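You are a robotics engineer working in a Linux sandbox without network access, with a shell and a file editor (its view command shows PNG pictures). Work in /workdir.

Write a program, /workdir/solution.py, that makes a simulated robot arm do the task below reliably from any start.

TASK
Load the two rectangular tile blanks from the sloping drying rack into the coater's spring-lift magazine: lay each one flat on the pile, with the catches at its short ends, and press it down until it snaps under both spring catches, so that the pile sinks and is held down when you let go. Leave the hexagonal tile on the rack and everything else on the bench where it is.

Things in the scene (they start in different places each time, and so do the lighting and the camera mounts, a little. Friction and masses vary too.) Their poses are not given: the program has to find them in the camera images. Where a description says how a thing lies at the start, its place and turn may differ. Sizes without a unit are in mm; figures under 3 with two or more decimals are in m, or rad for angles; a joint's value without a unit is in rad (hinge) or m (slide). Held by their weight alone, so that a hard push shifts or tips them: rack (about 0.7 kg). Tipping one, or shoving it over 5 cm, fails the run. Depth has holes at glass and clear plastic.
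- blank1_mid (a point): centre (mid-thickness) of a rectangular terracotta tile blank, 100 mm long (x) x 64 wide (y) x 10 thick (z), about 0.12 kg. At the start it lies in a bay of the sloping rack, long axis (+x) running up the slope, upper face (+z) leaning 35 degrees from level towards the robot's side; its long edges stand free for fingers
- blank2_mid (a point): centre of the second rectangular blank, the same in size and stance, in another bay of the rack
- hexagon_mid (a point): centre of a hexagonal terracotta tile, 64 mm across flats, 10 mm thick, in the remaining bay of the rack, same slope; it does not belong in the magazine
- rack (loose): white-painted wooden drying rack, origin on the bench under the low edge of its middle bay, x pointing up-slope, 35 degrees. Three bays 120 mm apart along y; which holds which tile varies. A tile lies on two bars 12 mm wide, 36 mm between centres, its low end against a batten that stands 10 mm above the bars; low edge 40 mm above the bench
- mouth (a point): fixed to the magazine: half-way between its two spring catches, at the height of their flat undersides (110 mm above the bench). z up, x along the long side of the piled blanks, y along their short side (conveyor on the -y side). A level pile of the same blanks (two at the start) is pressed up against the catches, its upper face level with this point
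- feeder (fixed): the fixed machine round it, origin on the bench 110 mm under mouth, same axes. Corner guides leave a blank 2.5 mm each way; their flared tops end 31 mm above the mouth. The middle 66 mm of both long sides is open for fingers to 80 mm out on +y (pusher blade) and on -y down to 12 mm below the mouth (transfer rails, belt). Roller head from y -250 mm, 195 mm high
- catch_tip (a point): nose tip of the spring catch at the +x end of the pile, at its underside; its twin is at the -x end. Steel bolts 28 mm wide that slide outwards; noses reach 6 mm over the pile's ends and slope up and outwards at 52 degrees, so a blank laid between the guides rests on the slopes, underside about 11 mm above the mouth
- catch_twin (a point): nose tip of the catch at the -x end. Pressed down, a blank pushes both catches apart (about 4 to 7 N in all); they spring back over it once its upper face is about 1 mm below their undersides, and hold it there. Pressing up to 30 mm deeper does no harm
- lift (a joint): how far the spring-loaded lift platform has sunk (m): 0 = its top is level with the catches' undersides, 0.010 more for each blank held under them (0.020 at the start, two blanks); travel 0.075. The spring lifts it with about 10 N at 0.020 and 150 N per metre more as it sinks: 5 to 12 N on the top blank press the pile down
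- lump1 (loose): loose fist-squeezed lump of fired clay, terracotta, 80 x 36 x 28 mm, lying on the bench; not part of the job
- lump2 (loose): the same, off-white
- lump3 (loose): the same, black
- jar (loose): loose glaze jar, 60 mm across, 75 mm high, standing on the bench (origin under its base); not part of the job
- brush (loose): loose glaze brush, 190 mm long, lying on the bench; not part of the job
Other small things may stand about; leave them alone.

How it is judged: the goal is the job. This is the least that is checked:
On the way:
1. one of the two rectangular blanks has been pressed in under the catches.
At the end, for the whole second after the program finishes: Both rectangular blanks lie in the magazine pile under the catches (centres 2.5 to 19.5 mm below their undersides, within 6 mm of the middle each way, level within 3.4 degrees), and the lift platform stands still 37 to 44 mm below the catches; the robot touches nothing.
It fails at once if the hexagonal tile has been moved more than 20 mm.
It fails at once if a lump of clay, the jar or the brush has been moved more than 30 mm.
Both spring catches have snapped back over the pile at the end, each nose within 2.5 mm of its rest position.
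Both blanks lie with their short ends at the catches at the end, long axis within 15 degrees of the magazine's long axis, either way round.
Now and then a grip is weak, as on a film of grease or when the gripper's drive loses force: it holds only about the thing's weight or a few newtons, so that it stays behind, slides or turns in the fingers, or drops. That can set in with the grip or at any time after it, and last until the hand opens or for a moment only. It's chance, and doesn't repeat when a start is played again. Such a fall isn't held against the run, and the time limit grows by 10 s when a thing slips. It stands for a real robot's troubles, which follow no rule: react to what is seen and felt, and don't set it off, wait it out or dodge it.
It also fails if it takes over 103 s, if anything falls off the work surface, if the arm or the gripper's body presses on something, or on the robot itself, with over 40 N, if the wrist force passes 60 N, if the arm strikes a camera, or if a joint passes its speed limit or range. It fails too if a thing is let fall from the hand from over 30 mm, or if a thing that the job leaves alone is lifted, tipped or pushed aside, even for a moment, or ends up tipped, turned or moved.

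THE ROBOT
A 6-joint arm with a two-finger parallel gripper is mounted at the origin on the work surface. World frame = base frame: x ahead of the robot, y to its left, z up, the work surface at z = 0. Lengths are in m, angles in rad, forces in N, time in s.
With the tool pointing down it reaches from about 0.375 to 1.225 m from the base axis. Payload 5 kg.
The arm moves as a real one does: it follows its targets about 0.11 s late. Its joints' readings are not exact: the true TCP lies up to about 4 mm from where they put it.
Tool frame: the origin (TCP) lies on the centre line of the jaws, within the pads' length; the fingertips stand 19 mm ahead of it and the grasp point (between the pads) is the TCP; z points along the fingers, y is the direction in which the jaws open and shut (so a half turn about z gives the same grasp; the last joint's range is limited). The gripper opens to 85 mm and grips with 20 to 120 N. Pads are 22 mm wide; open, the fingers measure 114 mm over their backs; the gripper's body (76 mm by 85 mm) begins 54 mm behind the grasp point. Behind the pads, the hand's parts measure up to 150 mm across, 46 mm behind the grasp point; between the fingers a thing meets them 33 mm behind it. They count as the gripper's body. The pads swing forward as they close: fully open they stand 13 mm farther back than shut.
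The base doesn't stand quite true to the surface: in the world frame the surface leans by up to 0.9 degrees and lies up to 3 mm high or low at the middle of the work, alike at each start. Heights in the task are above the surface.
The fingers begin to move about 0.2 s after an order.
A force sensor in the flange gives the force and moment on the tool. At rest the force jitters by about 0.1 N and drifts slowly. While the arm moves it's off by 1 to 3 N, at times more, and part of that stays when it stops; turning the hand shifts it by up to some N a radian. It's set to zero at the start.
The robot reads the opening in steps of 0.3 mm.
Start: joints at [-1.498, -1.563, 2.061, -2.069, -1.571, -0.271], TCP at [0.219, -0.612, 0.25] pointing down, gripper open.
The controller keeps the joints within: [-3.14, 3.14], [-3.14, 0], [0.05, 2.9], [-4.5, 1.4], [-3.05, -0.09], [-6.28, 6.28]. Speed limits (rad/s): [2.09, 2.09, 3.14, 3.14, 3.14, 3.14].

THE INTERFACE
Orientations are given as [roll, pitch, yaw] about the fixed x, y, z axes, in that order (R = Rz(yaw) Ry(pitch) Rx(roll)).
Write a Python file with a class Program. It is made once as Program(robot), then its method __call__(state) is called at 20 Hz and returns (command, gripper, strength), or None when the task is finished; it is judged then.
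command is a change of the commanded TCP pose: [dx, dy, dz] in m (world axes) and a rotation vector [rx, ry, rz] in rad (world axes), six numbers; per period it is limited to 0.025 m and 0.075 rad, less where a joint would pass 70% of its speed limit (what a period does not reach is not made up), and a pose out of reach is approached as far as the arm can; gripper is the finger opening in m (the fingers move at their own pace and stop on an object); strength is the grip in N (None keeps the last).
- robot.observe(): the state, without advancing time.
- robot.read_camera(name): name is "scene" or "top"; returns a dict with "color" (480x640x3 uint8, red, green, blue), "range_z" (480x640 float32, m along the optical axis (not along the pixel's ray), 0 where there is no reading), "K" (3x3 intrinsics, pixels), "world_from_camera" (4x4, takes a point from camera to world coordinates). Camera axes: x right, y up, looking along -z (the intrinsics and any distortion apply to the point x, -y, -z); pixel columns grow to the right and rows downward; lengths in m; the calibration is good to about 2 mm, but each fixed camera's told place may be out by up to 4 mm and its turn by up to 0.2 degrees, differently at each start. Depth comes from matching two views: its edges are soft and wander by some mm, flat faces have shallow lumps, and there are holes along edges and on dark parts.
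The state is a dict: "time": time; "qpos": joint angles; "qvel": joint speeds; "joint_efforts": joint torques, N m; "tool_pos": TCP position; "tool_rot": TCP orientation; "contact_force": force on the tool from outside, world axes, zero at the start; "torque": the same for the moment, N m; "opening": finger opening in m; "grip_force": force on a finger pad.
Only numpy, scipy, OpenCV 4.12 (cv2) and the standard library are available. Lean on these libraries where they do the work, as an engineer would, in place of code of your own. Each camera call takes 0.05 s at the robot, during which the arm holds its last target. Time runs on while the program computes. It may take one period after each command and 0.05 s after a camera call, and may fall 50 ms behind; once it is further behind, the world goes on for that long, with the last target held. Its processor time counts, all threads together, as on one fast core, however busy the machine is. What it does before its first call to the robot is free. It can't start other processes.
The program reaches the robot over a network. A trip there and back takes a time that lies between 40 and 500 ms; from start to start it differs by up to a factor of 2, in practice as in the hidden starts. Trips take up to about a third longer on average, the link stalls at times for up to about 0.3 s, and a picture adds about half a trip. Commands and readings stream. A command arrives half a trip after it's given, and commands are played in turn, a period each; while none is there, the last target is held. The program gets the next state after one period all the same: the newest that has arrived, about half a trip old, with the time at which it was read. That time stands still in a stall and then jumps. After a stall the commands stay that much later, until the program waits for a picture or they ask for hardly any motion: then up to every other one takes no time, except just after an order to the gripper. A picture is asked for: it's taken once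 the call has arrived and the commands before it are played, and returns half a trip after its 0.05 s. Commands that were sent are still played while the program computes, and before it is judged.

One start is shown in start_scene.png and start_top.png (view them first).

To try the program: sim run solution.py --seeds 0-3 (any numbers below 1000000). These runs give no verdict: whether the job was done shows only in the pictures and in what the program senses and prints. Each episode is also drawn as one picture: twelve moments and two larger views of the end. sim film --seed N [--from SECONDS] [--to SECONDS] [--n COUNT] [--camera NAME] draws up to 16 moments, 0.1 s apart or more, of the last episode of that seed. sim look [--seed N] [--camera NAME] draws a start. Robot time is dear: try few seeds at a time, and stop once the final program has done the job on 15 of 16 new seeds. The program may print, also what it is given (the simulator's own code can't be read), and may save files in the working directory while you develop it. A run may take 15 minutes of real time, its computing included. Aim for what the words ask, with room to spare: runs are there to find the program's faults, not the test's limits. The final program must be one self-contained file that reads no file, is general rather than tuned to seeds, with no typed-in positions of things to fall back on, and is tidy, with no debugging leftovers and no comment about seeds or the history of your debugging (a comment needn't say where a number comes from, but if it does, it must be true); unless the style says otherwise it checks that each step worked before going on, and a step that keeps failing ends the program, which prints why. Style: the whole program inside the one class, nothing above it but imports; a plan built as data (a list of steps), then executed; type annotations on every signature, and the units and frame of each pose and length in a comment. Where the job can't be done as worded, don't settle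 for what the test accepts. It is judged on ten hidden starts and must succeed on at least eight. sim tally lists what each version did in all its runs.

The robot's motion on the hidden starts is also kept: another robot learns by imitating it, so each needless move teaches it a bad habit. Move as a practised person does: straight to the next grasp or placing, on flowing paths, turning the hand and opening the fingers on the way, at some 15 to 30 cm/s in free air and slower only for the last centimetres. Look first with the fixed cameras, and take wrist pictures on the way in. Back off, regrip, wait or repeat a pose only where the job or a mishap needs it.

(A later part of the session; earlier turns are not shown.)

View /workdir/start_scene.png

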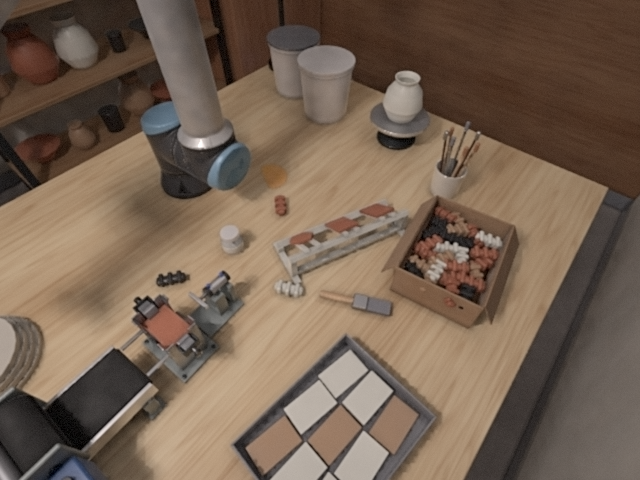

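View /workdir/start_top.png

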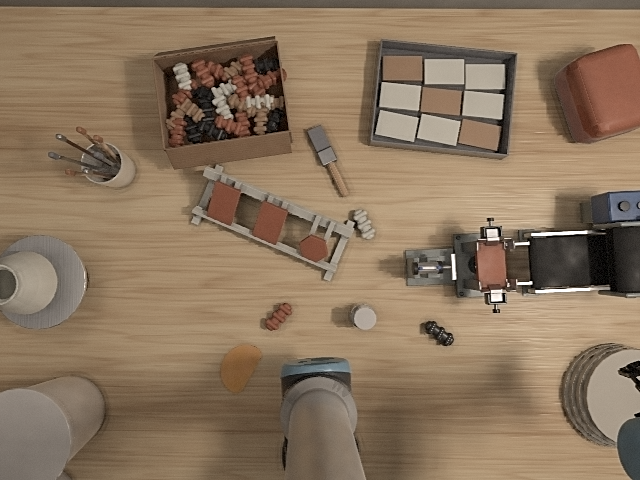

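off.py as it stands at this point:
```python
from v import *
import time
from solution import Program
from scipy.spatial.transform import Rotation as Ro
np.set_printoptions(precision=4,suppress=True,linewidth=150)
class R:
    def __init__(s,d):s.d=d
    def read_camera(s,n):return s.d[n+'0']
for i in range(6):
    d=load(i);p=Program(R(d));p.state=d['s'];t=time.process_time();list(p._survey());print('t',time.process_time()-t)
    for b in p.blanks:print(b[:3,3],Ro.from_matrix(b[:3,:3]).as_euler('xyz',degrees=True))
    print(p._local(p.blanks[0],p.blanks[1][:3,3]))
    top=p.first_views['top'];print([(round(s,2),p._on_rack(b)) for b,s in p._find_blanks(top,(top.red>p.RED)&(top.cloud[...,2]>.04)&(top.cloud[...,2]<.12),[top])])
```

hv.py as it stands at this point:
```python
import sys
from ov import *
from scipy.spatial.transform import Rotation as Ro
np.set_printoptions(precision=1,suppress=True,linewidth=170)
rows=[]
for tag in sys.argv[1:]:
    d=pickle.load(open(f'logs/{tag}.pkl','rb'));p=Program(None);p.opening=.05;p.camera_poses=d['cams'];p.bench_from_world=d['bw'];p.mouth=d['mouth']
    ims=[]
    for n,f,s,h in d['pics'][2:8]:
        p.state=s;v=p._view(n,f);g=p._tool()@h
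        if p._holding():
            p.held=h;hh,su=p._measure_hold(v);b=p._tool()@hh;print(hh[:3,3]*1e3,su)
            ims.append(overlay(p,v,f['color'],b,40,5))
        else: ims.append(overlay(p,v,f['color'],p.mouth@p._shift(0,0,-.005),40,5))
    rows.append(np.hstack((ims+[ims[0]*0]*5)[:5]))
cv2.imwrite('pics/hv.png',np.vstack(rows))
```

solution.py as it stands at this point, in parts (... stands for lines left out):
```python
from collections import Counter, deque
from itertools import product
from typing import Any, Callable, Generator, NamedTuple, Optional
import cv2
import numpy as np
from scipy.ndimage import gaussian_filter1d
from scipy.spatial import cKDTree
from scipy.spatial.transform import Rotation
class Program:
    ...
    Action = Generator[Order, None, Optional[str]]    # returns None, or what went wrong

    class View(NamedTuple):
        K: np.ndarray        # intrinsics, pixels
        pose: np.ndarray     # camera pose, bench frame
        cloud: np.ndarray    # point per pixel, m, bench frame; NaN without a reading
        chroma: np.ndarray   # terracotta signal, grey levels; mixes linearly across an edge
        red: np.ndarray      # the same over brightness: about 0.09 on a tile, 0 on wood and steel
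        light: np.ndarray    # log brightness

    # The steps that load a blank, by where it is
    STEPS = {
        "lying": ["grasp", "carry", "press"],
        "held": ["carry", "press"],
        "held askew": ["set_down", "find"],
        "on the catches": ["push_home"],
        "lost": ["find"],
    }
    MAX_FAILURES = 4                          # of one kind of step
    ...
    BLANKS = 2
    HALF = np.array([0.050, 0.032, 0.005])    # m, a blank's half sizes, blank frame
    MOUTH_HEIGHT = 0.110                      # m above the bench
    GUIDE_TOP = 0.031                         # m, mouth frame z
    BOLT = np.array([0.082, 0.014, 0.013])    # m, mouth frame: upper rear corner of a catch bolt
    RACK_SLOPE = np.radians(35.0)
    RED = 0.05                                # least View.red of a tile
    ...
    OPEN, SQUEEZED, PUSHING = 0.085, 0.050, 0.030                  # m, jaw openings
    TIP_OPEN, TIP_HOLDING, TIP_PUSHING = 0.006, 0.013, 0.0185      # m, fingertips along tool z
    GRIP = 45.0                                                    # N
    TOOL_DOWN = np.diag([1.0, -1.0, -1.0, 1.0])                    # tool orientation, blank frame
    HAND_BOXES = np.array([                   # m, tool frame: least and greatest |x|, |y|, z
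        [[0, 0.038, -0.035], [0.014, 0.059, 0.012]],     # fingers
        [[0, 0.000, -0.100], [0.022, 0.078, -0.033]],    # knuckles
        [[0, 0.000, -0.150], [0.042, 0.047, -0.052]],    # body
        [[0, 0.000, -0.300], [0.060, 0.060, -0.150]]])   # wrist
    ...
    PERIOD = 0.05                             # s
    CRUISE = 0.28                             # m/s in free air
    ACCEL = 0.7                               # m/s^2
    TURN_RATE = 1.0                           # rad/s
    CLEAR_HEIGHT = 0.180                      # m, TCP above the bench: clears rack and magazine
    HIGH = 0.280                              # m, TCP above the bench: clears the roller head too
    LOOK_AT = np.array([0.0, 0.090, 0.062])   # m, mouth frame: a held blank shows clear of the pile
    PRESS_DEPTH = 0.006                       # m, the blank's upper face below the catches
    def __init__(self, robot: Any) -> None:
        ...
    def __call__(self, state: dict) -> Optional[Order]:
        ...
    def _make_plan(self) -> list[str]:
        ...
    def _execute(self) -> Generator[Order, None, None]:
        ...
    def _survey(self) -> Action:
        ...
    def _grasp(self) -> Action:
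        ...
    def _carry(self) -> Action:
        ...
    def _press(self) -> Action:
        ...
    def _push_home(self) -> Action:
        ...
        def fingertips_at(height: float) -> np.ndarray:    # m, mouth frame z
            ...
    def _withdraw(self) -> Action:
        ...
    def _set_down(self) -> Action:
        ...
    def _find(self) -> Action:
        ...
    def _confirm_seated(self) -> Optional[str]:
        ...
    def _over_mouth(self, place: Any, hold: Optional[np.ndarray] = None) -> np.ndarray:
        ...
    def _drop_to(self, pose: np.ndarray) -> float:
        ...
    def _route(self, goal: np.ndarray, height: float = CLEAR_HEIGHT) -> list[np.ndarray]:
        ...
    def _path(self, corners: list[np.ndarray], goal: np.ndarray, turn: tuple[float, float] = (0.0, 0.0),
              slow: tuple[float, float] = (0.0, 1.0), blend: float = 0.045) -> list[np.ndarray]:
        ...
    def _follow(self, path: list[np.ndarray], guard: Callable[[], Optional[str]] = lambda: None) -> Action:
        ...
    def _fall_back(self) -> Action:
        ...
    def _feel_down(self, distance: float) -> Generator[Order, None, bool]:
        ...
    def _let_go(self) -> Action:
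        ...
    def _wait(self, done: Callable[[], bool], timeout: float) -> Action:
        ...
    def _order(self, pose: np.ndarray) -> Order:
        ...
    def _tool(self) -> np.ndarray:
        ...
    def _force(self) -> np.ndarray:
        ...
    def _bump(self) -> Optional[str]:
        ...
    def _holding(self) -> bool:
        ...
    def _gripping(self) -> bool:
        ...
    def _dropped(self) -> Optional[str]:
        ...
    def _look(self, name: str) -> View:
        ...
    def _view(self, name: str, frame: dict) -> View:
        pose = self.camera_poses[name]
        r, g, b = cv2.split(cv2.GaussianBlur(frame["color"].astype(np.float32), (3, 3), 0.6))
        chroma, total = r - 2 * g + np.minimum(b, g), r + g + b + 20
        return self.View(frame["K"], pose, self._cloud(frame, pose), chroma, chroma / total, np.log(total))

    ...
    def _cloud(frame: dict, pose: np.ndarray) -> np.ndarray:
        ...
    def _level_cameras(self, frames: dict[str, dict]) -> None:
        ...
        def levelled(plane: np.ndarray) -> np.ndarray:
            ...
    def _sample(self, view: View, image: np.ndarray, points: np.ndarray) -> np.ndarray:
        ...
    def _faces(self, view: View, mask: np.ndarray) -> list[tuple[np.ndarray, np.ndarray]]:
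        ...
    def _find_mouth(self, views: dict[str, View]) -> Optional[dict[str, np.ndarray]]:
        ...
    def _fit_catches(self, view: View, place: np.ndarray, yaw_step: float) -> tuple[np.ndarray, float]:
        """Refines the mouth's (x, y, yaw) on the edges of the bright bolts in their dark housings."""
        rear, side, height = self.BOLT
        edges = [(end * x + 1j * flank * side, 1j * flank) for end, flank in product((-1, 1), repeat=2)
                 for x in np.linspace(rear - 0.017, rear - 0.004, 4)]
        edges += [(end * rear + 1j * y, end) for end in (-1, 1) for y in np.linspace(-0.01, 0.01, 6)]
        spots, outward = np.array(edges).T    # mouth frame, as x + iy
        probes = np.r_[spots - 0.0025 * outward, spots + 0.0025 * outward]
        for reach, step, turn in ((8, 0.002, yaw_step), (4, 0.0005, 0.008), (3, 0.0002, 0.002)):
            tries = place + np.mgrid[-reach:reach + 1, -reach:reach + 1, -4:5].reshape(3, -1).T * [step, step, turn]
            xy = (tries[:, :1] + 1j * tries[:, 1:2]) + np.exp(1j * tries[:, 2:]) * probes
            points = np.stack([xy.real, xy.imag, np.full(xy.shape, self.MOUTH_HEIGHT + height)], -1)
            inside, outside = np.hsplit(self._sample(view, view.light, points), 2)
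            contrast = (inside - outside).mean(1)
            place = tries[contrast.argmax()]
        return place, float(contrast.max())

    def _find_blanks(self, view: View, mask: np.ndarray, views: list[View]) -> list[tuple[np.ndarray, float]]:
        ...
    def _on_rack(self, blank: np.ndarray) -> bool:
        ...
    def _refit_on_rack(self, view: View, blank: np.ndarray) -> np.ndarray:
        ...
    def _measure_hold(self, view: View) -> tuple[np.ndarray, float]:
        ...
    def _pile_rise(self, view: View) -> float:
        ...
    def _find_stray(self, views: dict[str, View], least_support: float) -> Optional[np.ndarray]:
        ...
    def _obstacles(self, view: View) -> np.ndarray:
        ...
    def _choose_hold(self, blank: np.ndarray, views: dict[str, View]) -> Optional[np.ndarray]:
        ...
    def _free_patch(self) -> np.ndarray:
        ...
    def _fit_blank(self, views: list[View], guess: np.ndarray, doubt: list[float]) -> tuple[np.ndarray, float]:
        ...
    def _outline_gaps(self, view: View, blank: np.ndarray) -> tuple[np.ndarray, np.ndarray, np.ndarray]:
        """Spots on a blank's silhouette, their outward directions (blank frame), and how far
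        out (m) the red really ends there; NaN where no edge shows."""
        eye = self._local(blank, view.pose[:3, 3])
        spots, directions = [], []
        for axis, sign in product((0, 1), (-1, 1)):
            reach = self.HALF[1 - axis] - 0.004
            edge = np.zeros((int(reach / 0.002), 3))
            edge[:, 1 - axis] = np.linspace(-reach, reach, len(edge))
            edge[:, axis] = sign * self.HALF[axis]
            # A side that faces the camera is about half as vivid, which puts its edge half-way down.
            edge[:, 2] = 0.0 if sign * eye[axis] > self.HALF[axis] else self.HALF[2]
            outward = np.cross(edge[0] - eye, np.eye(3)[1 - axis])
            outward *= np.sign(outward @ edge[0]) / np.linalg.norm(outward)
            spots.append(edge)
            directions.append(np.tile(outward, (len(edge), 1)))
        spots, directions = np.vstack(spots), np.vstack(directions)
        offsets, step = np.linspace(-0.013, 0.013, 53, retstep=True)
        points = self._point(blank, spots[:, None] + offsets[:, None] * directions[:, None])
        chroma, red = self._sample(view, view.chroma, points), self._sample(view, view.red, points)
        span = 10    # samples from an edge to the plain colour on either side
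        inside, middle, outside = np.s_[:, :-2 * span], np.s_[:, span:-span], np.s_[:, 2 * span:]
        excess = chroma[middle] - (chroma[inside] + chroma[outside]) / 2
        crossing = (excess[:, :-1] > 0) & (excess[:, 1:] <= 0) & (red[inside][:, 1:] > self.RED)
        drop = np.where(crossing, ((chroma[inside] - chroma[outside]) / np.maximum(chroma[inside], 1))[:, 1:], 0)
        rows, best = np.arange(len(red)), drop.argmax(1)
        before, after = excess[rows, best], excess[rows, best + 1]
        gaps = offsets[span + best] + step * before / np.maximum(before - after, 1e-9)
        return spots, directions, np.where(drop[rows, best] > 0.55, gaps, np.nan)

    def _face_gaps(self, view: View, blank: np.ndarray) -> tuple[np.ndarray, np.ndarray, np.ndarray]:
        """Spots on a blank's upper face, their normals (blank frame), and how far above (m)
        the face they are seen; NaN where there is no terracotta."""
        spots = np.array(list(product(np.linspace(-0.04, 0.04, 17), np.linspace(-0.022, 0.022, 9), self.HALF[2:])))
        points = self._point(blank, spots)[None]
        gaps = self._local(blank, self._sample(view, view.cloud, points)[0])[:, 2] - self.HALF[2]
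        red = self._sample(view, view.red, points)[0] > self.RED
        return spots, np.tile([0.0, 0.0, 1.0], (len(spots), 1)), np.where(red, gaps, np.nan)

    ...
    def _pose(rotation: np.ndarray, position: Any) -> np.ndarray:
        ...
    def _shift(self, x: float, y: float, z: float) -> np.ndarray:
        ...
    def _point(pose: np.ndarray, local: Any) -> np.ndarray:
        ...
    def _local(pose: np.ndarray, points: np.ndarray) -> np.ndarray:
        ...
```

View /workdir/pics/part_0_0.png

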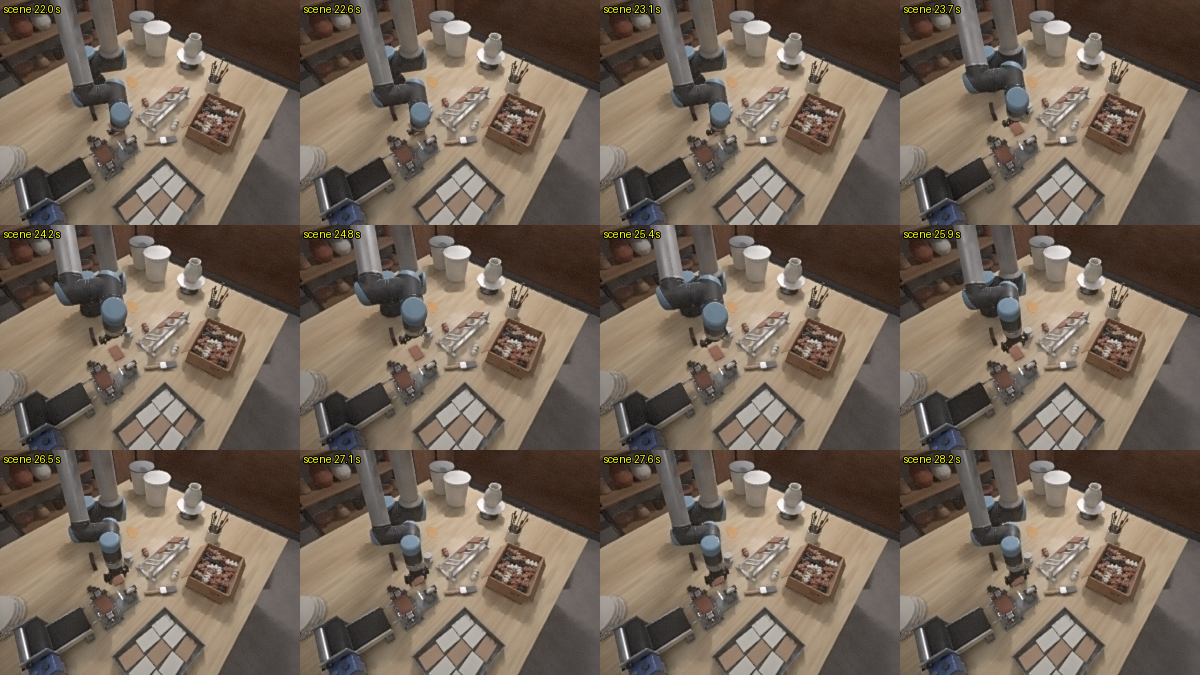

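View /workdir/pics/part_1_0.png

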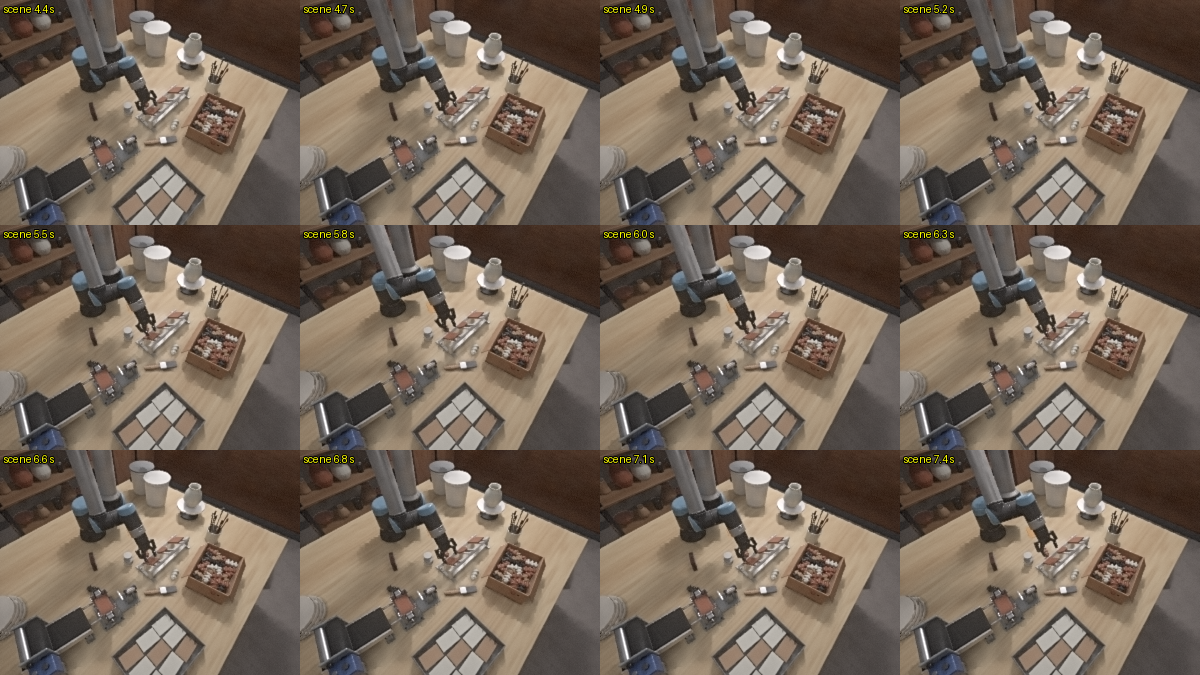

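```bash
cd /workdir; cp solution.py v1.py; cat > edlib.py <<'E'
s=open('solution.py').read()
def between(a,b,new):
    global s
    i=s.index(a);j=s.index(b,i);s=s[:i]+new+s[j:]
def rep(a,b):
    global s
    assert s.count(a)==1,a
    s=s.replace(a,b)
def save(): open('solution.py','w').write(s)
E
cat > ed.py <<'E'
from edlib import *
between("            # A side that faces","            outward = np.cross","            edge[:, 2] = -self.HALF[2] if sign * eye[axis] > self.HALF[axis] else self.HALF[2]\n")
between("        offsets, step = np.linspace(-0.013","    def _face_gaps",'''        offsets, step = np.linspace(-0.017, 0.017, 69, retstep=True)
        points = self._point(blank, spots[:, None] + offsets[:, None] * directions[:, None])
        chroma, bright = self._sample(view, view.chroma, points), self._sample(view, view.bright, points)
        red, span = chroma / bright, 16    # span: samples from an edge to the plain colour on either side
        edge = span + (red[:, span - 6:-span - 6] - red[:, span + 6:-span + 6]).argmax(1)
        window = edge[:, None] + np.arange(-span, span)
        chroma, bright = np.take_along_axis(chroma, window, 1), np.take_along_axis(bright, window, 1)
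        inside, outside = (chroma[:, part].sum(1) / bright[:, part].sum(1) for part in (np.s_[:7], np.s_[-7:]))
        seen = (inside > self.RED) & (inside - outside > 0.035)
        # Colour is more blurred than brightness. The tile ends where the brightness summed from
        # inside accounts for all the colour, however its faces are shaded.
        own = (chroma.sum(1) - outside * bright.sum(1)) / np.maximum(inside - outside, 0.01)
        covered = np.clip((own[:, None] - np.cumsum(bright, 1)) / bright + 1, 0, 1).sum(1)
        return spots, directions, np.where(seen, offsets[edge - span] + step * (covered - 0.5), np.nan)

''')
rep("chroma / total, np.log(total))","total, chroma / total)")
between("        red: np.ndarray      # the same","\n    # The steps that",'''        bright: np.ndarray   # sum of the three colours, grey levels
        red: np.ndarray      # chroma / bright: about 0.09 on a tile, 0 on wood and steel
''')
rep("self._sample(view, view.light, points)","np.log(self._sample(view, view.bright, points) + 1)")
rep("chroma, bright = self._sample(view, view.chroma, points), self._sample(view, view.bright, points)","chroma, bright = self._sample(view, view.chroma, points), self._sample(view, view.bright, points) + 1")
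save()
E
python3 ed.py; OMP_NUM_THREADS=1 python3 off.py;  python3 hv.py 404_288 537_276 557_268
```

View /workdir/pics/hv.png

```text
t 0.10945416400000002
[ 0.5576 -0.0353  0.074 ] [ -0.1405 -34.9997   1.7493]
[0.5438 0.2059 0.0735] [  0.0244 -35.0071   3.2828]
[-0.0055  0.2415  0.0038]
[(0.97, np.True_), (0.76, np.True_), (0.43, np.False_), (0.43, np.False_), (0.39, np.False_), (0.32, np.False_)]
t 0.10237390800000001
[0.5571 0.0328 0.0735] [ -0.1805 -35.0276  16.7939]
[0.5245 0.1477 0.0754] [ -0.4508 -35.0176  15.7764]
[0.0027 0.1194 0.0007]
[(0.97, np.True_), (0.88, np.True_), (0.5, np.False_), (0.39, np.False_), (0.32, np.False_)]
t 0.10239776099999998
[0.5701 0.0356 0.0733] [ -0.0743 -35.0167  25.5819]
[0.5197 0.1445 0.0727] [ -0.028  -35.013   26.2998]
[ 0.0009  0.12   -0.0012]
[(0.93, np.True_), (0.91, np.True_), (0.5, np.False_), (0.36, np.False_), (0.31, np.False_), (0.28, np.False_)]
t 0.08211055
[0.5361 0.0465 0.0737] [  0.2502 -35.0151  -2.4074]
[0.5448 0.2876 0.073 ] [ -0.3759 -35.0223  -2.6707]
[-0.0015  0.2413 -0.0008]
[(1.0, np.True_), (0.92, np.True_), (0.61, np.False_), (0.46, np.False_), (0.34, np.False_), (0.32, np.False_)]
t 0.09040400400000004
[0.5261 0.0834 0.0739] [ -0.4503 -35.0147 -12.8115]
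[0.5795 0.3182 0.0739] [ -0.6034 -35.0235 -13.0235]
[-0.      0.2408  0.0019]
[(0.93, np.True_), (0.93, np.True_), (0.43, np.True_), (0.36, np.False_)]
t 0.10801569000000011
[0.5858 0.2086 0.074 ] [ -0.0696 -34.9985  13.3866]
[0.556  0.3249 0.0727] [ -0.082  -35.0054  13.938 ]
[-0.0024  0.12    0.0002]
[(1.0, np.True_), (0.99, np.True_), (0.55, np.False_), (0.46, np.False_), (0.35, np.False_), (0.34, np.False_), (0.3, np.False_)]
pitch -2.3
[ 0.9  2.2 10.5] 0.36486486486486486
pitch -5.2
[ 0.1  2.4 11.1] 0.44594594594594594
pitch -7.8
[ 0.1  0.2 10.3] 0.6216216216216216
pitch -8.8
[0.2 0.8 9.8] 0.6081081081081081
pitch 0.4
[-2.5  5.4 10.1] 0.4594594594594595
pitch 0.7
[-3.   5.4 11.1] 0.4189189189189189
```

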